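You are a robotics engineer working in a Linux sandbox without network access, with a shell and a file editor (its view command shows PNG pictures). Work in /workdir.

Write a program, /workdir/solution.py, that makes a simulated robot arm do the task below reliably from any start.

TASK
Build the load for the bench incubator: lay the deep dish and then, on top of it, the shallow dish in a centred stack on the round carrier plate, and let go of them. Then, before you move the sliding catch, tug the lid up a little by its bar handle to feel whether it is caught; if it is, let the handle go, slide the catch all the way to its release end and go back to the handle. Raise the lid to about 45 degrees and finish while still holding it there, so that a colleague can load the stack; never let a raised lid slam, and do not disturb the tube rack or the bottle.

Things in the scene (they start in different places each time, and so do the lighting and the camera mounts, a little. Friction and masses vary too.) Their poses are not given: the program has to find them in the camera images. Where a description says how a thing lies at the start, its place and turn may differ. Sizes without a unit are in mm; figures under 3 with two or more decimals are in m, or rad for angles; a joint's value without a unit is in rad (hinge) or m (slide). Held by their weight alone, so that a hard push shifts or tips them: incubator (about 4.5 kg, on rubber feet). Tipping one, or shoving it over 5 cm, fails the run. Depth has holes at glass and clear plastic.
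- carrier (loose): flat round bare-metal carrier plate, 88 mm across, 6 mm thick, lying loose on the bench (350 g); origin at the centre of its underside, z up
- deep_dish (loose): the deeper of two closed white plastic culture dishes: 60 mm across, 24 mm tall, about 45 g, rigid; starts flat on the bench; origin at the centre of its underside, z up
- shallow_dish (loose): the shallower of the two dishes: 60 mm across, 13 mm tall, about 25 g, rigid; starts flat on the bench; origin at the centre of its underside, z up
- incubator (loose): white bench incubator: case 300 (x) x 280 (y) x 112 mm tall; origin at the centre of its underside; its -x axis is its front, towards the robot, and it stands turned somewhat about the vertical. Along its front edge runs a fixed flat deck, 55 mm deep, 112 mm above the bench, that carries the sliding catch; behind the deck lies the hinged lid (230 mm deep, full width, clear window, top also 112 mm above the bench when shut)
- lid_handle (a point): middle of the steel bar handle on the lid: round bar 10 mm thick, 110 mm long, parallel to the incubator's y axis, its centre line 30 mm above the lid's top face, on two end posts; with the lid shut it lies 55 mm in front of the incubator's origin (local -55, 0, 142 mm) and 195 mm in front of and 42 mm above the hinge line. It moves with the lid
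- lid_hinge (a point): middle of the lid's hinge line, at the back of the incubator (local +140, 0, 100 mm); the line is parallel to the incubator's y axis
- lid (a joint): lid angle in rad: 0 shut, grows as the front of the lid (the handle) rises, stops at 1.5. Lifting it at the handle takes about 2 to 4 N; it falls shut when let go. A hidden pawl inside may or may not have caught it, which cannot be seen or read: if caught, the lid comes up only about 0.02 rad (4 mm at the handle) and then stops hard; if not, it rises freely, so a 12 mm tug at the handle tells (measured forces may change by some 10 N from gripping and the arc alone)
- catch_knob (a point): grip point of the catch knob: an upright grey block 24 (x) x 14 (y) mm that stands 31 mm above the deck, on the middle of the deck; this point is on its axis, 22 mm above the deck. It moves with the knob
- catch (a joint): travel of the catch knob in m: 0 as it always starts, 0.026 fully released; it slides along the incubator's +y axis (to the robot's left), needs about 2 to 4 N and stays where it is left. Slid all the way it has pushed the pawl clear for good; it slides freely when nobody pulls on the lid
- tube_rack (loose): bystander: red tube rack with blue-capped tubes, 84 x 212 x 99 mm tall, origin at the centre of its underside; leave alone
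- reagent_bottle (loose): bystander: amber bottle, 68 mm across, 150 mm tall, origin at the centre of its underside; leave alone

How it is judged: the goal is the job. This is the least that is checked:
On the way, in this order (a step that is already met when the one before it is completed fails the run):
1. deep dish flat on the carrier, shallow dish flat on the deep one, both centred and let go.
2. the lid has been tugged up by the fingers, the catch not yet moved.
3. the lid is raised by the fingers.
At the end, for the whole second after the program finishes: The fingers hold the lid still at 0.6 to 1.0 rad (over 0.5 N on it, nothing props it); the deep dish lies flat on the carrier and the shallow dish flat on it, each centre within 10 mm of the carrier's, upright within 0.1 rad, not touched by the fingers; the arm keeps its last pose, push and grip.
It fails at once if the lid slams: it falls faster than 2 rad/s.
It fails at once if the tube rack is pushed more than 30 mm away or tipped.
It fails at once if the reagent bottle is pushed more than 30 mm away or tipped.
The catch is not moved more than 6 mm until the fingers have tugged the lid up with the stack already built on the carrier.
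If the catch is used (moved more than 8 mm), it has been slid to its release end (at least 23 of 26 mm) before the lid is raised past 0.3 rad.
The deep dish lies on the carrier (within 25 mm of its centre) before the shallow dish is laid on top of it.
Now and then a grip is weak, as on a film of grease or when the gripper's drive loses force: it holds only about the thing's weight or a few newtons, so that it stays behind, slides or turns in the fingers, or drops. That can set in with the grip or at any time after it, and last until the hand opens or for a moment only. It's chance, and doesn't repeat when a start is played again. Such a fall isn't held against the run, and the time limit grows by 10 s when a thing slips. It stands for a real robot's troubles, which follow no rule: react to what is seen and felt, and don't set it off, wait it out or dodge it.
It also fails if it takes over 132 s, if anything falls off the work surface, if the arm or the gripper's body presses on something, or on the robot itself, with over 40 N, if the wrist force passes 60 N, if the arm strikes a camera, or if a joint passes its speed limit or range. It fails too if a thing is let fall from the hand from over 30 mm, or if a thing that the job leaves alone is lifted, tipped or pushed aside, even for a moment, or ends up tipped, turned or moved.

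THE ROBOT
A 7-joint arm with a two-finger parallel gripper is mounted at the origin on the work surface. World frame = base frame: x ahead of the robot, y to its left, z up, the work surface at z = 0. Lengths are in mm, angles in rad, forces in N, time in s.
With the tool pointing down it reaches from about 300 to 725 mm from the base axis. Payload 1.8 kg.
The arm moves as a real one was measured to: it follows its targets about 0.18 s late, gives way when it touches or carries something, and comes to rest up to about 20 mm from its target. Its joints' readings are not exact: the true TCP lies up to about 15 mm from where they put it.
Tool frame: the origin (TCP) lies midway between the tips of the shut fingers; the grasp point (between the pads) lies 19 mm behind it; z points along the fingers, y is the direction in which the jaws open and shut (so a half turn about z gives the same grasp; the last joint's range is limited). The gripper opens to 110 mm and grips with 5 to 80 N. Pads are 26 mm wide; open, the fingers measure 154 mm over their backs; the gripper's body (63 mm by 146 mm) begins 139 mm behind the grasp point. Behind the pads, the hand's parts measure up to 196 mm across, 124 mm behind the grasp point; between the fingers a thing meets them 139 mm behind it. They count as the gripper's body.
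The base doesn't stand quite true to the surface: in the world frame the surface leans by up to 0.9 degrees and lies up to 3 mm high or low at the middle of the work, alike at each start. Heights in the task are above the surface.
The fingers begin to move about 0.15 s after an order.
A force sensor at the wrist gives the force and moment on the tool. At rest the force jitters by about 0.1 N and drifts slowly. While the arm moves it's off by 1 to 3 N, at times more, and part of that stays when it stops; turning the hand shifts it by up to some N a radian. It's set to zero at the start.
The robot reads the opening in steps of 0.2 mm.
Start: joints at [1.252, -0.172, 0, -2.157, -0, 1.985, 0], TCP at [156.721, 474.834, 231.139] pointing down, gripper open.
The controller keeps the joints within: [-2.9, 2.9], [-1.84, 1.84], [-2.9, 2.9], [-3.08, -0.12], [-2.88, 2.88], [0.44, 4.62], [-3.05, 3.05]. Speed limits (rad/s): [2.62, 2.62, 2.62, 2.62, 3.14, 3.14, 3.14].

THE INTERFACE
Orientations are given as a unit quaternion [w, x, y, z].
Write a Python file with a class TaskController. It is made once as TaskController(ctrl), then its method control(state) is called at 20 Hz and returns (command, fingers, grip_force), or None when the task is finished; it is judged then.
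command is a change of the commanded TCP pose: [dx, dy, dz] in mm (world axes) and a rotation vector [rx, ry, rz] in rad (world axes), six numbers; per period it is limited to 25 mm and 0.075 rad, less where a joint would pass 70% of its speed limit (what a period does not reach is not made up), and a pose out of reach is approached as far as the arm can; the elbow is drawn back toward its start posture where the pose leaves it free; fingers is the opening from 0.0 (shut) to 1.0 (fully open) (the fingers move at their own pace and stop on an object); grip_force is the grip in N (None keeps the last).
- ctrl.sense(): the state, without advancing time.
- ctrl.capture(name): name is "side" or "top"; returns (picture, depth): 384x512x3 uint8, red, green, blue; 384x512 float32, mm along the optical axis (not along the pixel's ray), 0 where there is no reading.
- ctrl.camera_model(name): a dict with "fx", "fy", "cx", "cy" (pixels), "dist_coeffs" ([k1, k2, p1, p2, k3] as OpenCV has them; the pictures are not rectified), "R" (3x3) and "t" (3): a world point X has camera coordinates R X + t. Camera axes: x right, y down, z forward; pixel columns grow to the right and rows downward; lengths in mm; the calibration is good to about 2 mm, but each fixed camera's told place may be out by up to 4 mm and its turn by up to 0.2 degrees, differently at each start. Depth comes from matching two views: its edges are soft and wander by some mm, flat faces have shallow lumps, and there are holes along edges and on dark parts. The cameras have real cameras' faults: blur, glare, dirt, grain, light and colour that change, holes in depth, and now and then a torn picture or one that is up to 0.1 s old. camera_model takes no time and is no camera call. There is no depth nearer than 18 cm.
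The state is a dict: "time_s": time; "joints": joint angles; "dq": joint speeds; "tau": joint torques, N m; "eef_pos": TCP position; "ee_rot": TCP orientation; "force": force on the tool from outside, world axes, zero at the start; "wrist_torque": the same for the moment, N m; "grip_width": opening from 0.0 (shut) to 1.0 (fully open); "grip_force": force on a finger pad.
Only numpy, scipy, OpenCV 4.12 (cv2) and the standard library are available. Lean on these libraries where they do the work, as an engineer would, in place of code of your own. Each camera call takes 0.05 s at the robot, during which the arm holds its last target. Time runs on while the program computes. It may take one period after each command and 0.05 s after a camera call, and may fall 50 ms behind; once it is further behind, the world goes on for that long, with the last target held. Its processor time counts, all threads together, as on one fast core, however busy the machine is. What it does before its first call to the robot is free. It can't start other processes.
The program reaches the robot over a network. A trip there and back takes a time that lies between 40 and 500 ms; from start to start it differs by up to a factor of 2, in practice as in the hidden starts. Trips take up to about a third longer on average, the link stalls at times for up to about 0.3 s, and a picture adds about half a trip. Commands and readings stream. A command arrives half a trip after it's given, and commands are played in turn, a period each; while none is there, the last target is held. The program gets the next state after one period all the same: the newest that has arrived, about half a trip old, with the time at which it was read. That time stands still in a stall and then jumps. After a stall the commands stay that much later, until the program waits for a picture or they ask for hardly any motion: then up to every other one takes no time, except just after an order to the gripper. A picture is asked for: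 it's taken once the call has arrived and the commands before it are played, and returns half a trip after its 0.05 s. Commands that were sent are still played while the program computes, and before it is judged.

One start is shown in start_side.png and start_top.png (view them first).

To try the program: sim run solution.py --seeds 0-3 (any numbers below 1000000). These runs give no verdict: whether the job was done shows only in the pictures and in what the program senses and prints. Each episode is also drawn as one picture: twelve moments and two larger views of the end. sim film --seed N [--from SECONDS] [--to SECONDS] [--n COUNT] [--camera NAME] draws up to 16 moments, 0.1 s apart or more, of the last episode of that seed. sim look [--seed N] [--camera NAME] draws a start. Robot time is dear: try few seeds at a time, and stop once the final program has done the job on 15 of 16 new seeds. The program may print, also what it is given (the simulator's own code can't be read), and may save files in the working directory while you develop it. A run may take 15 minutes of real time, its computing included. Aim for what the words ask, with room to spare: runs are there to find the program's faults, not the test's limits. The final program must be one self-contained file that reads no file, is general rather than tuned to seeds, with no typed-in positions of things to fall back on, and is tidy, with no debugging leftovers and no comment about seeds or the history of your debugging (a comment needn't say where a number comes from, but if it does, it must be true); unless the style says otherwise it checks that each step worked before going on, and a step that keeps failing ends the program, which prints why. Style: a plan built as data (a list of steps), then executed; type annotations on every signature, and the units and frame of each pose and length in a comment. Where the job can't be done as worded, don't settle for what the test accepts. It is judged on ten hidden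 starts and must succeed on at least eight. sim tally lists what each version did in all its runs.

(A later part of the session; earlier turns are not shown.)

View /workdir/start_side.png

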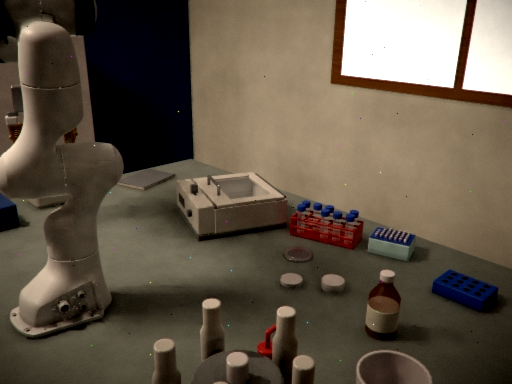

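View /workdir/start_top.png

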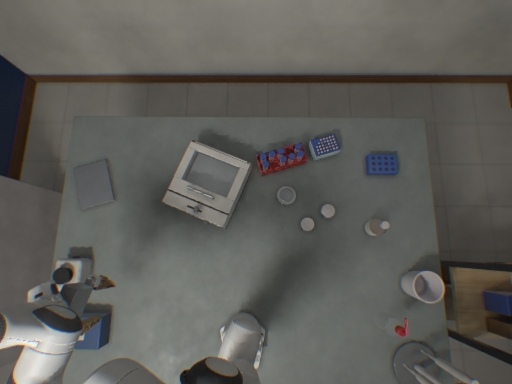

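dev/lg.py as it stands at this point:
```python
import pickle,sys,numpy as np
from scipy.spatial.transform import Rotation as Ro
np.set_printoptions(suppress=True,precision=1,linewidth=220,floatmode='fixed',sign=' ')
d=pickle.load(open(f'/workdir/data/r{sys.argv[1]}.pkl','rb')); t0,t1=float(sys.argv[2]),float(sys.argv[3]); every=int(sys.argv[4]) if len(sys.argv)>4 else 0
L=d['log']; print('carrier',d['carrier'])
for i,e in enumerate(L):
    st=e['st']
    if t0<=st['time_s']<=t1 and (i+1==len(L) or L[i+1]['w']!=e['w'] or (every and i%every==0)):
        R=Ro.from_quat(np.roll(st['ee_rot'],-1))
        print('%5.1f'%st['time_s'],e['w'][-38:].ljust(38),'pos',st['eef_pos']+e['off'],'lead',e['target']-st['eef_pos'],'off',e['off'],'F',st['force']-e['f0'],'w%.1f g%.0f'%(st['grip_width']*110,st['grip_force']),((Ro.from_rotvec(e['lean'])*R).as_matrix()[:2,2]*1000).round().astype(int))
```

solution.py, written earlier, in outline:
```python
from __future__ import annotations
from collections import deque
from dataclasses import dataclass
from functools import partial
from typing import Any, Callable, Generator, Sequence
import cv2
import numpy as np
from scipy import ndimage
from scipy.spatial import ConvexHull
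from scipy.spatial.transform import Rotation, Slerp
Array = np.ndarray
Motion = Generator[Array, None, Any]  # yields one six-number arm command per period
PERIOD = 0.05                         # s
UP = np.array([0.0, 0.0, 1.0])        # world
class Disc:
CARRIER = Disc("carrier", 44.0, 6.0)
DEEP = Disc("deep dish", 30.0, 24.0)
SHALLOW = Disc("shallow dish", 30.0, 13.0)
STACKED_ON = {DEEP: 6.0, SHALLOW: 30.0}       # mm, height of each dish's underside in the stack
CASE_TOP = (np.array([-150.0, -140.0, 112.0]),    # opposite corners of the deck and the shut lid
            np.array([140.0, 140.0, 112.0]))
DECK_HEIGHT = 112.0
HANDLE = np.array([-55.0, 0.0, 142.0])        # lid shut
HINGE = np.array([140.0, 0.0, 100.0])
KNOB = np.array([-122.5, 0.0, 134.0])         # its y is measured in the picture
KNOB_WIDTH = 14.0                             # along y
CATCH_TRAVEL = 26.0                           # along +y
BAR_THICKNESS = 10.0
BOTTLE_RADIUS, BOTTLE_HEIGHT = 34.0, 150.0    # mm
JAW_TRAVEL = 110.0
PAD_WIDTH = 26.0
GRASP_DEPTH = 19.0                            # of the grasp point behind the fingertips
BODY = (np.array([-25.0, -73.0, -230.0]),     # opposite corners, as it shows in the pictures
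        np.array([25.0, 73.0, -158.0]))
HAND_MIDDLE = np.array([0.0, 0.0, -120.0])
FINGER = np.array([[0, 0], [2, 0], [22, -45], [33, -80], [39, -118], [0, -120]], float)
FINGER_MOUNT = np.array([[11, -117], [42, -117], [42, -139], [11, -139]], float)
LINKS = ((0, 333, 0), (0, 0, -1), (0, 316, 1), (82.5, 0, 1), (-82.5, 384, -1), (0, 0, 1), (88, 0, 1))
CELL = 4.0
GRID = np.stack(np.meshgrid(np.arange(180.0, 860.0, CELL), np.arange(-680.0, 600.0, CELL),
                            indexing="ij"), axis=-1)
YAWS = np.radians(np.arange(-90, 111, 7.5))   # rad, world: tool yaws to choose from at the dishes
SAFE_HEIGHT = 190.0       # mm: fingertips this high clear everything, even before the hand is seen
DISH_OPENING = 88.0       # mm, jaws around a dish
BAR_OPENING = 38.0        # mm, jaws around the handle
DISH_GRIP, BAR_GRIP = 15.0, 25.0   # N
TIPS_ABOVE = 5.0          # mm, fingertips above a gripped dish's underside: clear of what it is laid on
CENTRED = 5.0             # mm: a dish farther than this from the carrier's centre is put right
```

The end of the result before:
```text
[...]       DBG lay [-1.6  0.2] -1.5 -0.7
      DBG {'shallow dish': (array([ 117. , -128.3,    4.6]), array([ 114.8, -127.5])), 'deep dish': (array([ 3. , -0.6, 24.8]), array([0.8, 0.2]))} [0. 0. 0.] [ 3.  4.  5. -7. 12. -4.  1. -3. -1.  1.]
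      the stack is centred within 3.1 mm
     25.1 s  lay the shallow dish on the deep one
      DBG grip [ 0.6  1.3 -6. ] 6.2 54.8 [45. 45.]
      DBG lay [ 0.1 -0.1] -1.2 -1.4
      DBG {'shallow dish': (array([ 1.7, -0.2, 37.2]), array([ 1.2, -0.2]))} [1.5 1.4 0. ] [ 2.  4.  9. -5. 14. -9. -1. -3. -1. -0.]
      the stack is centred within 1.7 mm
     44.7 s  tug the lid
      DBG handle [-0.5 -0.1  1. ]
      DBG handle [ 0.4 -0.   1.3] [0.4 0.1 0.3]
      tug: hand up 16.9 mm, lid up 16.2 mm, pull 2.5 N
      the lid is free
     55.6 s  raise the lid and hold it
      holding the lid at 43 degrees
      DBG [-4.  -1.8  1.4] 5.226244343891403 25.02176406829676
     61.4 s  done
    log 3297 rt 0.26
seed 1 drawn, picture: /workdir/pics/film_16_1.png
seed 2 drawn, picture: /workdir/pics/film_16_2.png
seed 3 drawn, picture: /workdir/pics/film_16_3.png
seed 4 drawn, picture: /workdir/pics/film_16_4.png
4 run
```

```bash
cd /workdir/dev; python3 lg.py 38394 33.5 37 3 | cut -c1-190; python3 lg.py 57805 12.5 15.5 3| cut -c1-190;  python3 lg.py 16065 7 14 5| cut -c1-190; python3 lg.py 38394 66 104 8| cut -c1-190
cat > bar.py <<'E'
import sys; sys.path.insert(0,'/workdir')
import pickle; from solution import *
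np.set_printoptions(suppress=True,precision=1)
for tag in sys.argv[1:]:
  d=pickle.load(open(f'../data/r{tag}.pkl','rb')); cam=Camera('top',d['cam']['top']); o,q,k=d['case']; case=Incubator(o,Rotation.from_quat(q),k); L=d['log']; T=np.array([l['st']['time_s'] for l in L])
  for n,r,st in d['shots'][4:]:
    l=L[min(np.searchsorted(T,st['time_s']),len(L)-1)]
    if n=='top' and st['grip_width']<.1:
      a=find_lid_angle(View(cam,[r]),case); R=Rotation.from_rotvec(l['lean'])*Rotation.from_quat(np.roll(st['ee_rot'],-1))
      print(tag,st['time_s'],a and round(a,3),R.apply(case.handle(a or 0)-st['eef_pos']-l['off'],inverse=True),round(st['grip_width']*110,1),st['joints'].round(1))
E
python3 bar.py 38394 16065 3297 57805
```

View /workdir/pics/film_16_1.png

```text
carrier [ 496.9 -146.0    0.5]
 33.5 tack/take/close_around/approach/settle pos [ 637.8 -236.7    4.8] lead [ 3.8 -3.5 -6.1] off [-5.6 20.1 -8.9] F [-0.3 -0.1  0.3] w88.1 g0 [-11  28]
 33.8 tack/take/close_around/approach/settle pos [ 637.9 -236.9    1.0] lead [ 3.7 -3.3 -2.4] off [-5.7 20.1 -8.9] F [-0.3 -0.0 -0.2] w88.1 g0 [-11  29]
 33.9 tack/take/close_around/approach/settle pos [ 638.0 -236.7   -1.0] lead [ 3.6 -3.5 -0.4] off [-5.7 20.1 -8.9] F [-0.2 -0.2  0.1] w88.1 g0 [-11  29]
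 34.0 tack/take/close_around/approach/settle pos [ 638.0 -236.5   -1.7] lead [ 3.6 -3.7  0.3] off [-5.7 20.1 -8.9] F [-0.2 -0.2 -0.1] w88.1 g0 [-11  30]
 34.2 tack/take/close_around/grasp/move_jaws pos [ 638.1 -236.4   -1.7] lead [ 3.5 -3.8  0.4] off [-5.7 20.1 -8.9] F [-0.1 -0.2  0.2] w88.1 g0 [-10  30]
 34.3 tack/take/close_around/grasp/move_jaws pos [ 638.1 -236.4   -1.7] lead [ 3.5 -3.8  0.4] off [-5.7 20.1 -8.9] F [-0.2 -0.1  0.0] w88.1 g0 [-10  30]
 34.5 tack/take/close_around/grasp/move_jaws pos [ 638.1 -236.4   -1.7] lead [ 3.4 -3.9  0.4] off [-5.7 20.1 -8.9] F [-0.3 -0.4  0.2] w88.1 g0 [-10  30]
 34.6 tack/take/close_around/grasp/move_jaws pos [ 638.2 -236.3   -1.7] lead [ 3.4 -4.0  0.4] off [-5.7 20.1 -8.9] F [-0.1 -0.3  0.5] w85.4 g0 [-10  31]
 34.8 stack/take/close_around/grasp/wait     pos [ 638.2 -236.2   -1.7] lead [ 3.4 -4.0  0.4] off [-5.7 20.1 -8.9] F [-0.2 -0.3  0.2] w77.6 g0 [-10  31]
 34.9 stack/take/close_around/grasp/wait     pos [ 638.2 -236.1   -1.7] lead [ 3.4 -4.1  0.4] off [-5.7 20.1 -8.9] F [-0.1 -0.3  0.2] w70.9 g0 [-10  31]
 35.1 stack/take/close_around/grasp/wait     pos [ 638.2 -236.1   -1.7] lead [ 3.4 -4.1  0.4] off [-5.7 20.2 -8.9] F [-0.3 -0.2  0.0] w60.2 g0 [-10  32]
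 35.1 stack/take/close_around/grasp/wait     pos [ 638.3 -236.1   -1.7] lead [ 3.3 -4.1  0.4] off [-5.7 20.2 -8.9] F [-0.2 -0.1  0.1] w57.2 g7 [-10  32]
 35.2 stack/lay/shift/glide                  pos [ 638.3 -236.1   -1.7] lead [ 3.3 -4.1  4.3] off [-5.7 20.2 -8.9] F [-0.1 -0.3  0.1] w56.7 g15 [-10  32]
 35.4 stack/lay/shift/glide                  pos [ 638.3 -236.1   -1.7] lead [ 3.3 -4.2 21.6] off [-5.7 20.2 -8.9] F [-0.3 -0.2  0.4] w59.0 g1 [-9 32]
 35.5 stack/lay/shift/glide                  pos [ 638.3 -236.0   -1.7] lead [ 3.3 -4.2 41.2] off [-5.7 20.2 -8.9] F [-0.4 -0.3  0.3] w59.0 g1 [-9 32]
 35.7 stack/lay/shift/glide                  pos [ 638.3 -236.0   -1.7] lead [ 3.3 -4.2 49.7] off [-5.7 20.2 -8.9] F [-0.5 -0.3  0.4] w59.0 g1 [-9 32]
 35.8 stack/lay/hover/glide                  pos [ 638.8 -236.1   -0.5] lead [-2.0 -0.5 48.7] off [-5.7 20.2 -8.9] F [-0.4  0.2 -1.0] w59.0 g1 [-8 32]
 35.9 stack/lay/hover/glide                  pos [ 641.4 -236.9    5.3] lead [-12.8   6.4  42.9] off [-5.6 20.2 -9.0] F [-0.2 -0.3 -0.1] w56.7 g0 [  0  29]
 36.0 stack/release/move_jaws                pos [ 642.8 -237.3   10.3] lead [-14.2   6.8  37.8] off [-5.6 20.1 -9.0] F [-0.7 -0.6  0.0] w32.1 g0 [  4  28]
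 36.1 stack/release/move_jaws                pos [ 644.6 -237.7   24.8] lead [-15.8   7.1  23.3] off [-5.4 20.1 -9.0] F [-0.4 -0.9  0.4] w2.7 g0 [  9  26]
 36.3 stack/release/move_jaws                pos [ 644.9 -237.5   41.2] lead [-16.0   7.0   6.9] off [-5.3 20.1 -9.0] F [-0.3  0.2  0.6] w0.5 g0 [ 13  26]
 36.4 stack/release/move_jaws                pos [ 645.0 -237.1   45.0] lead [-16.1   6.5   3.1] off [-5.3 20.1 -9.0] F [ 0.6 -1.0  0.6] w0.5 g0 [ 14  26]
 36.6 stack/release/move_jaws                pos [ 639.8 -232.9   43.0] lead [-10.9   2.3   5.2] off [-5.3 20.0 -8.9] F [-0.4  0.2 -0.4] w1.0 g0 [  6  31]
 36.6 stack/release/move_jaws                pos [ 636.7 -230.7   42.1] lead [-7.9  0.0  6.2] off [-5.4 20.0 -8.8] F [-1.0  0.2 -0.0] w20.2 g0 [  2  33]
 36.7 stack/release/wait                     pos [ 634.5 -229.2   41.8] lead [-5.7 -1.5  6.5] off [-5.4 20.0 -8.8] F [-0.4  0.1  0.0] w42.8 g0 [-1 35]
 36.9 stack/release/wait                     pos [ 633.6 -228.8   42.4] lead [-4.8 -1.9  5.9] off [-5.4 19.9 -8.8] F [-0.4 -0.3  0.2] w57.5 g0 [-1 35]
carrier [441.2 -38.7   2.8]
 12.6 stack/take/close_around/shift/glide    pos [ 565.9 -405.8   -5.4] lead [ 1.8 -5.0  9.2] off [ 4.7 12.4 -6.0] F [-0.8  0.6  3.5] w88.1 g2 [-6 20]
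 12.7 stack/take/close_around/shift/glide    pos [ 565.8 -405.9   -5.4] lead [ 1.8 -5.0 10.6] off [ 4.7 12.4 -6.0] F [-1.0  0.7  3.6] w88.1 g2 [-6 20]
 12.8 tack/take/close_around/grasp/move_jaws pos [ 565.9 -405.9   -5.5] lead [ 1.8 -5.0 10.7] off [ 4.7 12.4 -6.0] F [-1.3  0.9  4.1] w88.1 g2 [-6 20]
 12.9 tack/take/close_around/grasp/move_jaws pos [ 565.9 -405.9   -5.6] lead [ 1.8 -5.0 10.7] off [ 4.7 12.4 -6.0] F [-1.2  1.0  4.5] w88.1 g2 [-6 20]
 13.1 tack/take/close_around/grasp/move_jaws pos [ 566.2 -406.1   -4.8] lead [ 1.5 -4.7  9.9] off [ 4.7 12.4 -6.0] F [ 0.0 -0.0  0.2] w88.1 g0 [-5 19]
 13.2 tack/take/close_around/grasp/move_jaws pos [ 567.1 -406.6   -2.7] lead [ 0.6 -4.2  7.8] off [ 4.7 12.4 -6.0] F [-0.2 -0.1  0.4] w86.4 g0 [-2 18]
 13.3 tack/take/close_around/grasp/move_jaws pos [ 567.3 -406.8   -2.1] lead [ 0.4 -4.1  7.3] off [ 4.7 12.4 -6.0] F [-0.3 -0.7  0.2] w83.6 g0 [-2 17]
 13.4 stack/take/close_around/grasp/wait     pos [ 567.5 -406.9   -1.6] lead [ 0.2 -3.9  6.7] off [ 4.7 12.4 -6.0] F [ 0.2 -0.2  0.5] w77.9 g0 [-1 17]
 13.5 stack/take/close_around/grasp/wait     pos [ 567.5 -406.9   -1.5] lead [ 0.2 -3.9  6.6] off [ 4.7 12.4 -6.0] F [ 0.2 -0.0  0.1] w70.9 g0 [-1 17]
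 13.6 stack/take/close_around/grasp/wait     pos [ 567.5 -406.9   -1.5] lead [ 0.2 -3.9  6.6] off [ 4.7 12.4 -6.0] F [ 0.0  0.2  0.3] w62.0 g0 [-1 17]
 13.7 stack/take/close_around/grasp/wait     pos [ 567.5 -406.9   -1.5] lead [ 0.2 -3.9  6.7] off [ 4.7 12.4 -6.0] F [-0.0 -0.1  0.6] w57.5 g15 [-1 17]
 13.8 stack/lay/shift/glide                  pos [ 567.5 -406.9   -1.5] lead [ 0.2 -3.9 11.8] off [ 4.7 12.4 -6.0] F [ 0.0 -0.2  0.4] w57.5 g15 [-1 17]
 14.0 stack/lay/shift/glide                  pos [ 567.5 -406.9   -1.6] lead [ 0.2 -3.9 31.1] off [ 4.7 12.4 -6.0] F [-0.1 -0.0  0.3] w58.7 g3 [-1 17]
 14.1 stack/lay/shift/glide                  pos [ 567.5 -406.9   -1.6] lead [ 0.2 -3.9 42.0] off [ 4.7 12.4 -6.0] F [-0.0 -0.1  0.5] w58.7 g3 [-1 17]
 14.2 stack/lay/hover/glide                  pos [ 567.6 -407.0   -1.3] lead [ 0.2 -0.9 41.8] off [ 4.7 12.4 -6.0] F [-0.1  0.1 -0.6] w58.7 g3 [-1 17]
 14.4 stack/lay/hover/glide                  pos [ 569.6 -408.4    5.6] lead [-1.6  9.4 34.9] off [ 4.8 12.4 -6.1] F [ 0.1  0.2 -0.7] w58.5 g3 [  5  12]
 14.5 stack/lay/hover/glide                  pos [ 570.4 -408.6   17.1] lead [-2.3 18.6 23.4] off [ 4.8 12.4 -6.1] F [ 0.3  0.5 -0.5] w56.2 g3 [  8  11]
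 14.6 stack/release/move_jaws                pos [ 570.7 -408.6   24.2] lead [-2.5 18.7 16.4] off [ 4.9 12.3 -6.1] F [ 0.5 -0.7  1.0] w20.7 g0 [ 10  10]
 14.7 stack/release/move_jaws                pos [ 571.3 -408.6   33.6] lead [-3.1 18.6  6.9] off [ 4.9 12.3 -6.1] F [-0.3 -0.4  1.3] w2.5 g0 [ 13   9]
 14.9 stack/release/move_jaws                pos [ 573.4 -406.0   38.1] lead [-5.2 16.1  2.5] off [ 4.9 12.3 -6.1] F [ 0.0 -1.2  0.7] w0.5 g0 [ 15   9]
 14.9 stack/release/move_jaws                pos [ 574.0 -402.5   36.8] lead [-5.9 12.6  3.7] off [ 4.8 12.4 -6.0] F [-0.3 -0.9  0.7] w0.5 g0 [ 13  12]
 15.2 stack/release/move_jaws                pos [ 573.6 -389.9   33.5] lead [-5.7 -0.1  7.2] off [ 4.6 12.4 -6.0] F [ 0.4  0.5  0.4] w28.9 g0 [  5  21]
 15.3 stack/release/move_jaws                pos [ 573.3 -389.2   34.2] lead [-5.4 -0.8  6.5] off [ 4.6 12.4 -6.0] F [ 0.3  0.1  0.1] w39.8 g0 [  5  21]
 15.4 stack/release/move_jaws                pos [ 573.3 -389.2   34.4] lead [-5.4 -0.8  6.2] off [ 4.6 12.4 -6.0] F [ 0.2 -0.2  0.4] w40.3 g0 [  5  21]
 15.5 stack/release/wait                     pos [ 573.3 -389.2   34.7] lead [-5.4 -0.8  6.0] off [ 4.6 12.4 -6.0] F [ 0.0 -0.3  0.2] w44.8 g0 [  6  21]
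carrier [ 624.0 -130.5    6.5]
  7.0 stack/take/close_around/hover/glide    pos [ 378.9 -183.5  195.8] lead [  4.3  -2.7 -24.0] off [  3.7  11.3   0.0] F [ 0.1 -0.0 -0.1] w88.1 g0 [-26  24]
  7.3 stack/take/close_around/hover/glide    pos [ 379.2 -183.5  195.3] lead [  2.8  -6.7 -77.1] off [  3.7  11.3   0.0] F [-0.2 -0.3  0.6] w88.1 g0 [-25  24]
  7.5 stack/take/close_around/hover/glide    pos [ 380.6 -185.6  178.1] lead [  -0.0   -8.8 -113.5] off [ 3.6 11.1 -0.1] F [ 0.5 -0.2  0.7] w88.1 g0 [-15  20]
  7.8 stack/take/close_around/hover/glide    pos [ 380.5 -189.0  138.2] lead [ -0.8  -7.6 -95.9] off [ 3.3 10.6 -0.3] F [-1.2 -0.1 -0.0] w88.1 g0 [-9 14]
  8.1 /take/close_around/look_at_hand/settle pos [ 377.1 -192.9   76.6] lead [  2.1  -4.4 -34.5] off [ 2.8  9.9 -0.5] F [-0.2  0.3  0.0] w88.1 g0 [-7  8]
  8.3 /take/close_around/look_at_hand/settle pos [ 373.4 -195.4   42.3] lead [ 5.5 -2.3 -0.3] off [ 2.5  9.5 -0.6] F [-0.0  0.0 -0.8] w88.1 g0 [-18   5]
  8.4 /take/close_around/look_at_hand/settle pos [ 373.1 -195.6   39.3] lead [ 5.8 -2.0  2.7] off [ 2.5  9.6 -0.6] F [ 0.0 -0.2  0.2] w88.1 g0 [-20   5]
  9.0 stack/take/close_around/approach/creep pos [ 373.0 -196.0   36.2] lead [ 7.2  0.3  1.3] off [ 1.8  9.4 -4.4] F [-0.2  0.1  0.1] w88.1 g0 [-23   5]
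  9.3 stack/take/close_around/approach/creep pos [ 373.0 -196.0   36.3] lead [10.1  1.4 -2.5] off [ 1.8  9.4 -4.4] F [ 0.1 -0.1  0.1] w88.1 g0 [-23   5]
  9.5 stack/take/close_around/approach/creep pos [ 375.0 -193.5   36.5] lead [ 8.1 -1.9 -6.5] off [ 1.8  9.5 -4.4] F [ 0.1 -0.2  0.1] w88.1 g0 [-21   6]
  9.8 stack/take/close_around/approach/creep pos [ 377.8 -191.0   35.9] lead [ 4.1 -6.2 -9.8] off [ 1.8  9.7 -4.5] F [-0.2  0.0  0.3] w88.1 g0 [-17   6]
 10.0 stack/take/close_around/approach/creep pos [ 377.7 -191.7   33.3] lead [  3.9  -6.0 -11.0] off [ 1.8  9.7 -4.5] F [-0.3  0.1  0.3] w88.1 g0 [-18   6]
 10.3 stack/take/close_around/approach/creep pos [ 376.9 -194.2   29.4] lead [  5.0  -2.7 -10.9] off [ 1.8  9.8 -4.6] F [-0.0 -0.1 -0.0] w88.1 g0 [-18   6]
 10.5 stack/take/close_around/approach/creep pos [ 376.7 -195.5   25.7] lead [  5.4  -0.6 -11.1] off [ 1.8  9.9 -4.7] F [-0.1  0.2 -0.1] w88.1 g0 [-18   6]
 10.7 stack/take/close_around/approach/creep pos [ 377.1 -195.2   22.7] lead [  4.8  -0.7 -11.9] off [ 1.8 10.0 -4.8] F [ 0.1  0.5  0.2] w88.1 g0 [-18   6]
 11.0 stack/take/close_around/approach/creep pos [ 378.0 -194.2   18.0] lead [  3.3  -2.1 -11.0] off [ 1.8 10.1 -4.9] F [-0.0  0.2  0.4] w88.1 g0 [-19   6]
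 11.3 stack/take/close_around/approach/creep pos [ 378.3 -194.2   14.4] lead [  2.6  -2.1 -11.2] off [ 1.8 10.1 -4.9] F [-0.4  0.4  0.6] w88.1 g0 [-19   6]
 11.5 stack/take/close_around/approach/creep pos [ 378.1 -194.7   11.6] lead [  2.5  -1.4 -12.2] off [ 1.8 10.2 -5.0] F [-0.0  0.0  0.2] w88.1 g0 [-19   6]
 11.8 stack/take/close_around/approach/creep pos [ 377.4 -195.0    6.8] lead [  3.3  -0.8 -11.2] off [ 1.7 10.2 -5.1] F [ 0.1  0.0  0.5] w88.1 g0 [-19   7]
 12.0 stack/take/close_around/approach/creep pos [ 377.2 -194.7    3.0] lead [  3.5  -1.0 -11.2] off [ 1.7 10.2 -5.1] F [ 0.1 -0.0  0.3] w88.1 g0 [-19   7]
 12.2 stack/take/close_around/approach/creep pos [ 377.2 -194.4   -0.3] lead [  3.5  -1.4 -11.8] off [ 1.7 10.3 -5.1] F [ 0.3  0.0  0.2] w88.1 g0 [-19   7]
 12.5 stack/take/close_around/approach/creep pos [ 377.3 -194.3   -4.4] lead [  3.2  -1.5 -11.4] off [ 1.6 10.3 -5.2] F [ 0.1 -0.3  0.2] w88.1 g0 [-19   7]
 12.6 stack/take/close_around/approach/creep pos [ 377.4 -194.3   -5.1] lead [  3.0  -1.5 -11.6] off [ 1.6 10.3 -5.2] F [-1.1  0.8  5.2] w88.1 g3 [-19   7]
 12.7 stack/take/close_around/shift/glide    pos [ 376.4 -196.6   -0.3] lead [ 3.0 -1.5  5.0] off [ 0.6  8.1 -0.4] F [-1.8  1.1  6.1] w88.1 g3 [-15   5]
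 12.9 stack/take/close_around/shift/glide    pos [ 376.5 -196.6   -0.3] lead [ 3.0 -1.5 10.5] off [ 0.6  8.1 -0.4] F [-2.0  1.1  6.7] w88.1 g3 [-14   5]
 13.0 tack/take/close_around/grasp/move_jaws pos [ 376.5 -196.6   -0.5] lead [ 2.9 -1.5 10.7] off [ 0.6  8.1 -0.4] F [-2.5  1.3  8.7] w88.1 g4 [-14   5]
 13.3 tack/take/close_around/grasp/move_jaws pos [ 377.1 -196.9    0.4] lead [ 2.3 -1.1  9.8] off [ 0.7  8.1 -0.5] F [-0.1  0.4  0.0] w88.1 g0 [-12   4]
 13.4 tack/take/close_around/grasp/move_jaws pos [ 378.2 -197.4    1.9] lead [ 1.2 -0.6  8.2] off [ 0.7  8.1 -0.5] F [-0.1 -0.0 -0.1] w87.6 g0 [-8  3]
 13.5 stack/take/close_around/grasp/wait     pos [ 378.7 -197.6    2.6] lead [ 0.7 -0.4  7.6] off [ 0.7  8.1 -0.5] F [-0.0 -0.2  0.5] w85.4 g0 [-7  2]
 13.7 stack/take/close_around/grasp/wait     pos [ 379.5 -198.0    3.7] lead [-0.1 -0.0  6.4] off [ 0.7  8.1 -0.5] F [ 0.0  0.3  0.3] w69.2 g0 [-4  1]
 13.9 stack/take/close_around/grasp/wait     pos [ 379.6 -197.9    3.8] lead [-0.1 -0.1  6.4] off [ 0.7  8.1 -0.5] F [ 0.1  0.0 -0.1] w57.5 g15 [-4  1]
carrier [ 496.9 -146.0    0.5]
 66.2 tug_lid/grasp_handle/approach/settle   pos [ 523.2  186.2  130.6] lead [12.3  0.7 -5.2] off [-10.2  11.1  -8.7] F [-0.4  0.2 -0.1] w38.1 g0 [ 219   58]
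 66.6 tug_lid/grasp_handle/approach/settle   pos [ 525.1  186.5  123.2] lead [ 10.4   0.4   2.2] off [-10.2  11.1  -8.8] F [-0.2  0.1 -0.0] w38.1 g0 [ 219   59]
 66.7 tug_lid/grasp_handle/approach/settle   pos [ 525.1  186.5  122.6] lead [ 10.4   0.4   2.8] off [-10.2  11.1  -8.8] F [-0.2  0.2 -0.1] w38.1 g0 [ 218   58]
 67.0 tug_lid/grasp_handle/grasp/move_jaws   pos [ 525.2  186.6  122.7] lead [ 10.3   0.3   2.7] off [-10.2  11.1  -8.8] F [-0.2  0.1 -0.1] w38.1 g0 [ 218   59]
 67.3 tug_lid/grasp_handle/grasp/move_jaws   pos [ 525.2  186.6  122.7] lead [ 10.3   0.3   2.7] off [-10.2  11.1  -8.8] F [-0.0 -0.2 -0.0] w38.1 g0 [ 218   59]
 67.4 tug_lid/grasp_handle/grasp/wait        pos [ 525.2  186.6  122.7] lead [ 10.3   0.3   2.7] off [-10.2  11.1  -8.8] F [-0.2  0.0 -0.1] w37.1 g0 [ 218   59]
 67.8 tug_lid/grasp_handle/grasp/wait        pos [ 525.2  186.6  122.7] lead [ 10.3   0.3   2.7] off [-10.2  11.1  -8.8] F [-0.2 -0.1  0.0] w14.9 g0 [ 218   59]
 68.0 tug_lid/grasp_handle/grasp/wait        pos [ 524.2  186.5  122.0] lead [ 11.3   0.4   3.4] off [-10.2  11.1  -8.7] F [-5.7 -2.0  4.1] w5.2 g25 [ 216   57]
 68.2 tug_lid/creep                          pos [ 524.2  186.5  122.0] lead [ 12.0   0.5   6.3] off [-10.2  11.1  -8.7] F [-5.5 -1.9  3.5] w5.2 g25 [ 216   58]
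 68.5 tug_lid/creep                          pos [ 524.2  186.5  122.0] lead [ 13.1   0.6  11.0] off [-10.2  11.1  -8.7] F [-5.6 -1.8  3.6] w5.2 g25 [ 216   58]
 69.0 tug_lid/creep                          pos [ 524.2  186.5  122.1] lead [ 14.3   0.8  15.5] off [-10.2  11.1  -8.7] F [-5.0 -1.7  2.1] w5.2 g25 [ 215   58]
 69.4 tug_lid/creep                          pos [ 524.1  186.5  122.4] lead [ 15.5   1.0  19.9] off [-10.2  11.1  -8.7] F [-2.6 -1.0 -2.3] w5.2 g25 [ 214   57]
 69.8 tug_lid/creep                          pos [ 524.5  186.4  124.4] lead [ 16.2   1.3  22.6] off [-10.2  11.1  -8.7] F [-3.2 -0.6 -2.3] w5.2 g25 [ 211   56]
 70.2 tug_lid/creep                          pos [ 525.1  186.4  127.0] lead [ 16.8   1.5  24.7] off [-10.2  11.1  -8.7] F [-3.7 -1.4 -2.3] w5.2 g25 [ 207   54]
 70.6 tug_lid/creep                          pos [ 525.2  186.4  128.0] lead [ 17.8   1.7  28.3] off [-10.2  11.1  -8.7] F [-1.2 -0.4 -7.6] w5.2 g25 [ 204   53]
< truncated lines 102-110 >
...0.3  11.1  -8.6] F [-4.2 -1.4  3.5] w5.2 g25 [ 201   52]
 74.4 ase_catch/let_go_of_handle/shift/glide pos [ 523.8  186.2  122.0] lead [ 9.4  0.3 -1.4] off [-10.3  11.1  -8.6] F [-4.8 -1.4  4.2] w5.2 g25 [ 201   52]
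 74.5 ase_catch/let_go_of_handle/shift/glide pos [ 523.9  186.2  121.9] lead [ 9.4  0.2  3.6] off [-10.3  11.1  -8.6] F [-5.8 -1.8  6.2] w5.2 g25 [ 202   52]
 74.7 tch/let_go_of_handle/release/move_jaws pos [ 523.9  186.2  121.7] lead [ 9.3  0.2  3.8] off [-10.3  11.1  -8.6] F [-7.3 -2.4  9.1] w5.2 g25 [ 202   52]
 74.9 tch/let_go_of_handle/release/move_jaws pos [ 523.9  186.2  121.7] lead [ 9.3  0.2  3.8] off [-10.3  11.1  -8.6] F [-7.2 -2.5  9.3] w5.2 g25 [ 204   53]
 75.2 se_catch/let_go_of_handle/release/wait pos [ 524.2  186.3  122.1] lead [ 9.1  0.1  3.4] off [-10.3  11.1  -8.7] F [-1.1 -0.3  0.5] w10.5 g0 [ 205   53]
 75.4 se_catch/let_go_of_handle/release/wait pos [ 528.2  187.5  124.2] lead [ 5.1 -1.0  1.2] off [-10.2  11.1  -8.8] F [ 0.1  0.1  0.1] w28.9 g0 [ 217   57]
 75.6 ase_catch/let_go_of_handle/shift/glide pos [ 528.3  187.5  124.2] lead [ 2.1 -1.8 12.8] off [-10.2  11.1  -8.8] F [ 0.1  0.2  0.1] w37.1 g0 [ 217   57]
 75.9 ase_catch/let_go_of_handle/shift/glide pos [ 528.3  187.6  124.3] lead [-6.5 -4.0 48.0] off [-10.2  11.1  -8.8] F [ 0.1 -0.2  0.2] w38.1 g0 [ 217   57]
 76.0 release_catch/hover/glide              pos [ 528.3  187.6  124.2] lead [-10.8  -8.0  48.0] off [-10.2  11.1  -8.8] F [-0.1 -0.1  0.3] w38.1 g0 [ 217   57]
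 76.4 release_catch/hover/glide              pos [ 527.5  187.8  144.3] lead [-67.9 -56.6  28.7] off [-10.0  11.1  -8.8] F [-0.3  1.1 -0.7] w38.1 g0 [ 227   59]
 76.5 release_catch/hover/glide              pos [ 526.2  187.3  154.8] lead [-71.0 -59.6  18.2] off [-9.9 11.1 -8.8] F [-0.4  0.2  0.5] w38.1 g0 [ 230   59]
 76.8 release_catch/settle                   pos [ 509.6  168.0  169.2] lead [-54.1 -40.5   4.1] off [-9.5 10.9 -8.5] F [ 1.3  0.7 -0.4] w0.5 g0 [ 233   56]
 77.2 release_catch/settle                   pos [ 462.3  130.1  171.2] lead [-6.2 -3.5  2.8] off [-8.9 10.0 -7.8] F [-1.0  0.2  1.2] w0.5 g0 [ 236   59]
 77.5 release_catch/settle                   pos [ 459.3  129.4  171.4] lead [-3.2 -2.9  2.6] off [-8.9  9.9 -7.8] F [ 0.0  0.2  0.0] w0.5 g0 [ 237   60]
 77.6 release_catch/approach/creep           pos [ 459.3  129.4  171.3] lead [-6.5 -3.1 -2.6] off [-8.9  9.9 -7.8] F [-0.1 -0.4 -0.0] w0.5 g0 [ 237   60]
 78.0 release_catch/approach/creep           pos [ 459.3  129.4  171.3] lead [ -9.5  -3.6 -15.1] off [-8.9  9.9 -7.8] F [ 0.0 -0.1  0.2] w0.5 g0 [ 237   60]
 78.4 release_catch/approach/creep           pos [ 450.0  127.4  160.7] lead [  6.0  -0.5 -14.3] off [-9.0  9.7 -7.6] F [-0.5 -0.1 -0.1] w0.5 g0 [ 220   55]
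 78.8 release_catch/approach/creep           pos [ 446.7  126.4  152.0] lead [ 17.3   2.2 -15.0] off [-9.1  9.5 -7.6] F [-0.1 -0.1 -0.1] w0.5 g0 [ 224   56]
 79.2 release_catch/approach/creep           pos [ 451.7  127.2  143.8] lead [ 16.7   2.5 -17.3] off [-9.1  9.6 -7.7] F [-0.3 -0.5 -0.1] w0.5 g0 [ 230   56]
 79.4 release_catch/approach/creep           pos [ 454.4  127.7  137.2] lead [ 15.9   2.6 -15.1] off [-9.2  9.7 -7.7] F [-0.1 -0.3  0.0] w0.5 g0 [ 229   56]
 79.6 release_catch/approach/settle          pos [ 456.5  128.1  131.6] lead [13.7  2.2 -9.6] off [-9.2  9.7 -7.8] F [-0.2 -0.4  0.4] w0.5 g0 [ 230   55]
 80.0 release_catch/approach/settle          pos [ 459.9  128.8  121.7] lead [ 10.1   1.6   0.3] off [-9.3  9.8 -7.8] F [ 0.1  0.1 -0.1] w0.5 g0 [ 230   55]
 80.2 release_catch/approach/settle          pos [ 460.1  128.7  119.2] lead [ 9.9  1.7  2.8] off [-9.4  9.8 -7.8] F [ 0.1 -0.1  0.2] w0.5 g0 [ 228   54]
 80.3 release_catch/creep                    pos [ 460.4  128.8  119.4] lead [ 9.2  4.0  2.6] off [-9.4  9.8 -7.9] F [ 0.2 -0.0  0.1] w0.5 g0 [ 228   54]
 80.8 release_catch/creep                    pos [ 460.6  128.9  119.6] lead [  7.7  10.1   2.5] off [-9.4  9.8 -7.9] F [-0.2 -0.3  0.2] w0.5 g0 [ 229   54]
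 81.2 release_catch/creep                    pos [ 459.5  133.8  119.8] lead [  7.5  11.4   2.3] off [-9.4  9.8 -7.9] F [-0.3 -0.4  0.2] w0.5 g0 [ 229   54]
 81.6 release_catch/creep                    pos [ 458.6  138.2  120.1] lead [  7.1  13.3   2.1] off [-9.4  9.7 -7.9] F [-0.0  0.2  0.0] w0.5 g0 [ 230   55]
 82.0 release_catch/creep                    pos [ 458.0  141.4  120.3] lead [  6.4  16.3   1.9] off [-9.5  9.7 -7.9] F [ 0.2 -1.9  0.2] w0.5 g1 [ 230   55]
 82.4 release_catch/creep                    pos [ 457.4  145.0  120.4] lead [  5.8  19.0   2.0] off [-9.5  9.6 -8.0] F [ 0.1 -2.2  0.2] w0.5 g1 [ 230   54]
 82.8 release_catch/creep                    pos [ 456.5  149.7  120.4] lead [  5.4  20.4   2.0] off [-9.6  9.5 -8.0] F [ 0.3 -2.0  0.3] w0.5 g1 [ 231   54]
 83.2 release_catch/creep                    pos [ 455.8  153.2  120.4] lead [  4.7  23.2   2.0] off [-9.6  9.5 -8.0] F [ 0.1 -2.8  0.3] w0.5 g1 [ 231   53]
 83.6 release_catch/creep                    pos [ 454.6  159.3  120.5] lead [  4.6  23.3   2.1] off [-9.6  9.4 -8.0] F [ 0.1 -2.7  0.6] w0.5 g1 [ 231   54]
 84.0 release_catch/creep                    pos [ 453.3  165.7  120.5] lead [  4.6  23.0   2.1] off [-9.7  9.3 -8.0] F [-0.2 -2.8  0.7] w0.5 g1 [ 231   56]
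 84.4 release_catch/creep                    pos [ 453.0  167.4  120.5] lead [  3.6  27.5   2.2] off [-9.7  9.3 -8.0] F [ 0.2 -6.4  1.0] w0.5 g3 [ 231   56]
 84.8 release_catch/creep                    pos [ 453.0  167.6  120.5] lead [  2.4  33.5   2.2] off [-9.7  9.2 -8.0] F [-0.2 -8.3  1.7] w0.5 g4 [ 233   52]
 84.9 release_catch/creep                    pos [ 453.1  167.7  120.5] lead [  2.0  35.0   2.2] off [-9.7  9.2 -8.0] F [-0.1 -9.0  1.6] w0.5 g4 [ 233   50]
 85.2 release_catch/settle                   pos [ 453.1  167.9  120.6] lead [  2.0  34.8   2.2] off [-9.6  9.1 -8.0] F [ -0.1 -11.1   1.9] w0.5 g5 [ 235   46]
 85.5 release_catch/settle                   pos [ 453.2  168.1  120.6] lead [  2.0  34.5   2.1] off [-9.6  9.0 -8.0] F [ -0.2 -12.9   2.5] w0.5 g6 [ 237   42]
 85.6 release_catch/shift/glide              pos [ 453.2  168.0  120.6] lead [  3.3  29.3   2.1] off [-9.6  9.0 -8.0] F [ -0.1 -13.0   2.7] w0.5 g6 [ 237   41]
 86.0 release_catch/shift/glide              pos [ 453.2  168.0  120.7] lead [ 10.6 -10.2   3.0] off [-9.6  9.0 -8.0] F [ -0.0 -13.2   2.6] w0.5 g6 [ 238   39]
 86.4 release_catch/shift/glide              pos [ 453.7  166.3  120.6] lead [ -1.4 -11.4  50.1] off [-9.6  9.0 -8.0] F [-0.4 -0.6  0.3] w0.5 g0 [ 237   42]
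 86.7 dle/let_go_of_handle/release/move_jaws pos [ 459.8  154.0  123.2] lead [-7.4  1.1 47.5] off [-9.4  9.3 -8.0] F [ 0.3 -0.6 -1.4] w0.5 g0 [ 237   46]
 86.9 dle/let_go_of_handle/release/move_jaws pos [ 459.5  153.6  135.1] lead [-7.0  1.6 35.6] off [-9.4  9.3 -7.9] F [ 0.3  0.4 -1.6] w0.5 g0 [ 234   44]
 87.1 p_handle/let_go_of_handle/release/wait pos [ 457.2  152.7  165.3] lead [-4.4  2.6  5.5] off [-9.1  9.4 -7.9] F [-0.9 -0.2  0.9] w5.2 g0 [ 246   47]
 87.4 p_handle/let_go_of_handle/release/wait pos [ 456.5  152.5  168.4] lead [-3.7  2.8  2.4] off [-9.0  9.4 -7.9] F [-0.1 -0.1  0.1] w28.9 g0 [ 248   48]
 87.6 sp_handle/let_go_of_handle/shift/glide pos [ 456.4  152.6  168.4] lead [-4.0  2.6  4.1] off [-9.0  9.4 -7.9] F [ 0.0 -0.1 -0.0] w37.1 g0 [ 248   48]
 88.0 e_lid/tug_lid/grasp_handle/hover/glide pos [ 456.4  152.7  168.4] lead [ 48.6  26.5   9.3] off [-9.0  9.4 -7.9] F [ 0.0  0.0  0.0] w38.1 g0 [ 248   49]
 88.4 e_lid/tug_lid/grasp_handle/hover/glide pos [ 458.2  153.7  169.8] lead [60.7 31.5 -3.6] off [-9.1  9.4 -7.9] F [-0.8 -0.9 -0.6] w38.1 g0 [ 249   50]
 88.8 g_lid/grasp_handle/look_at_hand/settle pos [ 506.9  177.4  178.9] lead [ 11.7   9.0 -13.4] off [-9.4 10.6 -8.6] F [ 1.4  0.2  0.7] w38.1 g0 [ 258   60]
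 89.2 g_lid/grasp_handle/look_at_hand/settle pos [ 510.9  179.5  160.4] lead [ 7.3  7.0  5.2] off [-9.7 10.7 -8.5] F [ 0.2  0.2 -0.6] w38.1 g0 [ 228   50]
 89.2 g_lid/grasp_handle/look_at_hand/settle pos [ 510.9  179.5  160.2] lead [ 7.4  7.0  5.4] off [-9.7 10.7 -8.5] F [-0.2 -0.0 -0.3] w38.1 g0 [ 227   50]
 90.1 id/tug_lid/grasp_handle/approach/creep pos [ 512.4  179.8  161.5] lead [10.2  9.2 -1.9] off [-9.3 10.6 -8.4] F [ 0.1 -0.0  0.2] w38.1 g0 [ 229   49]
 90.6 id/tug_lid/grasp_handle/approach/creep pos [ 513.0  180.4  160.7] lead [12.8 10.6 -8.5] off [-9.3 10.6 -8.5] F [-0.3  0.2  0.4] w38.1 g0 [ 230   49]
 91.0 id/tug_lid/grasp_handle/approach/creep pos [ 515.6  182.5  153.7] lead [12.7  9.4 -9.1] off [-9.4 10.6 -8.5] F [ 0.2  0.0  0.4] w38.1 g0 [ 229   50]
 91.3 id/tug_lid/grasp_handle/approach/creep pos [ 517.9  184.0  147.9] lead [ 12.7   8.5 -11.0] off [-9.4 10.7 -8.6] F [-0.2 -0.1  0.3] w38.1 g0 [ 229   51]
 91.8 id/tug_lid/grasp_handle/approach/creep pos [ 520.8  185.5  138.6] lead [11.8  7.3 -9.4] off [-9.5 10.7 -8.6] F [-0.0 -0.5  0.3] w38.1 g0 [ 228   52]
 92.0 id/tug_lid/grasp_handle/approach/creep pos [ 521.8  186.0  134.8] lead [11.8  6.8 -9.5] off [-9.6 10.7 -8.6] F [ 0.1  0.1  0.2] w38.1 g0 [ 228   53]
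 92.2 d/tug_lid/grasp_handle/approach/settle pos [ 522.8  186.6  131.0] lead [10.7  6.2 -5.8] off [-9.6 10.8 -8.7] F [ 0.3 -0.0 -0.2] w38.1 g0 [ 227   53]
 92.6 d/tug_lid/grasp_handle/approach/settle pos [ 524.6  187.5  123.5] lead [ 8.9  5.3  1.7] off [-9.7 10.8 -8.7] F [-0.0 -0.5  0.2] w38.1 g0 [ 227   54]
 92.7 d/tug_lid/grasp_handle/approach/settle pos [ 524.6  187.6  122.4] lead [ 8.8  5.2  2.8] off [-9.7 10.8 -8.7] F [-0.1 -0.3 -0.1] w38.1 g0 [ 226   54]
 93.0 d/tug_lid/grasp_handle/grasp/move_jaws pos [ 524.9  187.7  122.6] lead [ 8.6  5.2  2.6] off [-9.7 10.8 -8.7] F [ 0.0  0.3 -0.0] w38.1 g0 [ 226   54]
 93.3 d/tug_lid/grasp_handle/grasp/move_jaws pos [ 525.0  187.7  122.7] lead [ 8.5  5.1  2.5] off [-9.7 10.8 -8.7] F [-0.1  0.2  0.1] w35.8 g0 [ 227   54]
 93.4 se_lid/tug_lid/grasp_handle/grasp/wait pos [ 525.0  187.7  122.7] lead [ 8.5  5.1  2.5] off [-9.7 10.8 -8.7] F [-0.0  0.2  0.1] w33.8 g0 [ 227   54]
 93.8 se_lid/tug_lid/grasp_handle/grasp/wait pos [ 525.0  187.7  122.7] lead [ 8.5  5.1  2.5] off [-9.7 10.8 -8.7] F [ 0.1  0.2  0.2] w11.9 g0 [ 227   54]
 93.9 se_lid/tug_lid/grasp_handle/grasp/wait pos [ 524.5  187.7  122.3] lead [ 9.0  5.1  2.9] off [-9.7 10.8 -8.7] F [-4.9 -1.6  3.5] w5.2 g25 [ 225   53]
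 94.2 raise_lid/tug_lid/creep                pos [ 524.5  187.7  122.3] lead [ 9.7  5.2  5.8] off [-9.7 10.8 -8.7] F [-5.0 -1.6  3.5] w5.2 g25 [ 225   53]
 94.6 raise_lid/tug_lid/creep                pos [ 524.5  187.7  122.3] lead [ 10.8   5.4  10.5] off [-9.7 10.8 -8.7] F [-5.1 -1.8  3.5] w5.2 g25 [ 225   53]
 94.9 raise_lid/tug_lid/creep                pos [ 524.5  187.7  122.3] lead [ 12.0   5.6  15.1] off [-9.7 10.8 -8.7] F [-4.6 -1.6  2.4] w5.2 g25 [ 225   53]
 95.4 raise_lid/tug_lid/creep                pos [ 524.4  187.6  122.7] lead [ 13.2   5.8  19.4] off [-9.7 10.8 -8.7] F [-2.3 -0.3 -2.2] w5.2 g25 [ 224   53]
 95.8 raise_lid/tug_lid/creep                pos [ 525.0  187.6  125.1] lead [ 13.8   6.1  21.7] off [-9.7 10.8 -8.7] F [-2.9 -0.6 -2.2] w5.2 g25 [ 220   51]
 96.2 raise_lid/tug_lid/creep                pos [ 525.6  187.6  127.7] lead [ 14.3   6.3  23.8] off [-9.7 10.8 -8.6] F [-3.9 -1.0 -2.0] w5.2 g25 [ 215   49]
 96.6 raise_lid/tug_lid/creep                pos [ 526.3  187.6  130.4] lead [ 14.8   6.5  25.7] off [-9.7 10.9 -8.6] F [-4.2 -1.3 -1.7] w5.2 g25 [ 211   47]
 96.6 raise_lid/tug_lid/creep                pos [ 526.4  187.6  130.8] lead [ 14.9   6.5  25.9] off [-9.7 10.9 -8.6] F [-4.4 -1.1 -1.9] w5.2 g25 [ 211   46]
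 97.0 raise_lid/tug_lid/settle               pos [ 527.2  187.7  134.0] lead [ 14.0   6.4  22.7] off [-9.7 10.9 -8.6] F [-4.5 -2.1 -1.6] w5.2 g25 [ 209   45]
 97.3 raise_lid/tug_lid/settle               pos [ 528.3  187.8  137.7] lead [ 13.0   6.3  19.1] off [-9.7 10.9 -8.6] F [-3.9 -2.6 -1.7] w5.2 g25 [ 209   45]
 98.3 raise_lid/swing_lid                    pos [ 528.3  187.8  137.8] lead [ 14.3   6.5  22.4] off [-9.7 10.9 -8.6] F [-3.7 -2.7 -1.8] w5.2 g25 [ 209   45]
 98.7 raise_lid/swing_lid                    pos [ 528.4  187.8  138.1] lead [ 18.6   7.3  31.9] off [-9.7 10.9 -8.6] F [-4.0 -2.4 -1.9] w5.2 g25 [ 209   45]
 99.0 raise_lid/swing_lid                    pos [ 529.9  187.9  142.8] lead [ 24.8   8.5  41.7] off [-9.7 11.0 -8.6] F [-4.6 -2.6 -1.9] w5.2 g25 [ 207   43]
 99.5 raise_lid/swing_lid                    pos [ 534.6  188.5  155.6] lead [ 31.2  10.1  45.9] off [-9.6 11.1 -8.6] F [-4.6 -2.7 -1.5] w5.2 g25 [ 206   41]
 99.9 raise_lid/swing_lid                    pos [ 543.3  189.6  174.3] lead [ 36.4  11.8  44.1] off [-9.5 11.3 -8.7] F [-4.5 -3.0 -1.3] w5.2 g25 [ 207   39]
100.3 raise_lid/swing_lid                    pos [ 557.3  191.9  197.0] lead [ 37.4  12.6  35.9] off [-9.3 11.7 -8.9] F [-2.4 -2.0 -2.2] w5.2 g25 [ 222   43]
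100.7 raise_lid/swing_lid                    pos [ 570.8  194.1  213.9] lead [ 37.6  13.3  29.9] off [-9.3 12.0 -9.0] F [-3.0 -2.9 -1.6] w5.2 g25 [ 220   41]
101.1 raise_lid/swing_lid                    pos [ 584.5  196.5  228.2] lead [ 33.8  13.1  22.4] off [-9.2 12.3 -9.2] F [-3.6 -3.2  0.3] w5.2 g25 [ 221   41]
101.5 raise_lid/swing_lid                    pos [ 596.9  198.7  238.9] lead [ 26.1  12.1  14.5] off [-9.2 12.6 -9.3] F [-3.3 -3.3  0.5] w5.2 g25 [ 223   41]
101.6 raise_lid/swing_lid                    pos [ 599.6  199.2  240.9] lead [ 23.6  11.7  12.6] off [-9.2 12.6 -9.3] F [-4.0 -3.5  0.9] w5.2 g25 [ 223   41]
101.9 raise_lid/settle                       pos [ 606.3  200.4  245.9] lead [ 16.9  10.6   7.5] off [-9.2 12.8 -9.4] F [-3.9 -3.3  1.8] w5.2 g25 [ 224   41]
102.2 raise_lid/settle                       pos [ 608.8  200.9  247.7] lead [ 14.4  10.2   5.7] off [-9.2 12.8 -9.5] F [-4.1 -3.1  1.6] w5.2 g25 [ 225   41]
102.3 raise_lid/settle                       pos [ 609.0  200.9  247.7] lead [ 14.3  10.2   5.6] off [-9.2 12.8 -9.5] F [-3.9 -3.1  1.7] w5.2 g25 [ 225   41]
103.3 raise_lid/wait                         pos [ 609.0  200.9  247.8] lead [ 14.2  10.2   5.6] off [-9.2 12.8 -9.5] F [-4.0 -3.3  2.0] w5.2 g25 [ 225   41]
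38394 72.25 0.03 [  0.2   0.7 -17.9] 5.2 [ 0.3 -0.1  0.  -2.4 -0.   2.5 -1.4]
38394 97.9667 0.077 [ -1.1   0.2 -18. ] 5.2 [ 0.3 -0.1  0.  -2.4 -0.   2.5 -1.4]
38394 103.075 0.779 [  0.4   0.8 -17.5] 5.2 [ 0.3  0.  -0.  -2.  -0.   2.2 -1.4]
38394 104.0167 0.772 [  0.4  -0.6 -17. ] 5.2 [ 0.3  0.  -0.  -2.  -0.   2.2 -1.4]
16065 55.5667 0.081 [ -0.6  -0.7 -19. ] 7.0 [ 0.5 -0.3  0.1 -2.5 -0.2  2.5 -0.7]
16065 60.2917 0.728 [ -0.  -2. -17.] 7.0 [ 0.5 -0.2  0.  -2.2 -0.2  2.2 -0.8]
16065 61.1917 0.732 [  0.   -1.3 -17.3] 7.0 [ 0.5 -0.2  0.  -2.2 -0.2  2.2 -0.8]
3297 55.65 0.081 [  0.2  -1.6 -17.3] 5.2 [ 0.4 -0.   0.  -2.3 -0.1  2.5 -1.2]
3297 60.5417 0.753 [  0.9  -3.2 -16.3] 5.2 [ 0.4  0.1 -0.  -1.9 -0.1  2.2 -1.3]
3297 61.3917 0.75 [  0.9  -3.7 -16.1] 5.2 [ 0.4  0.1 -0.  -1.9 -0.1  2.2 -1.3]
57805 73.6583 0.028 [ -0.1  -4.8 -17.6] 5.2 [ 0.6 -0.2  0.1 -2.5 -0.2  2.5 -0.8]
```

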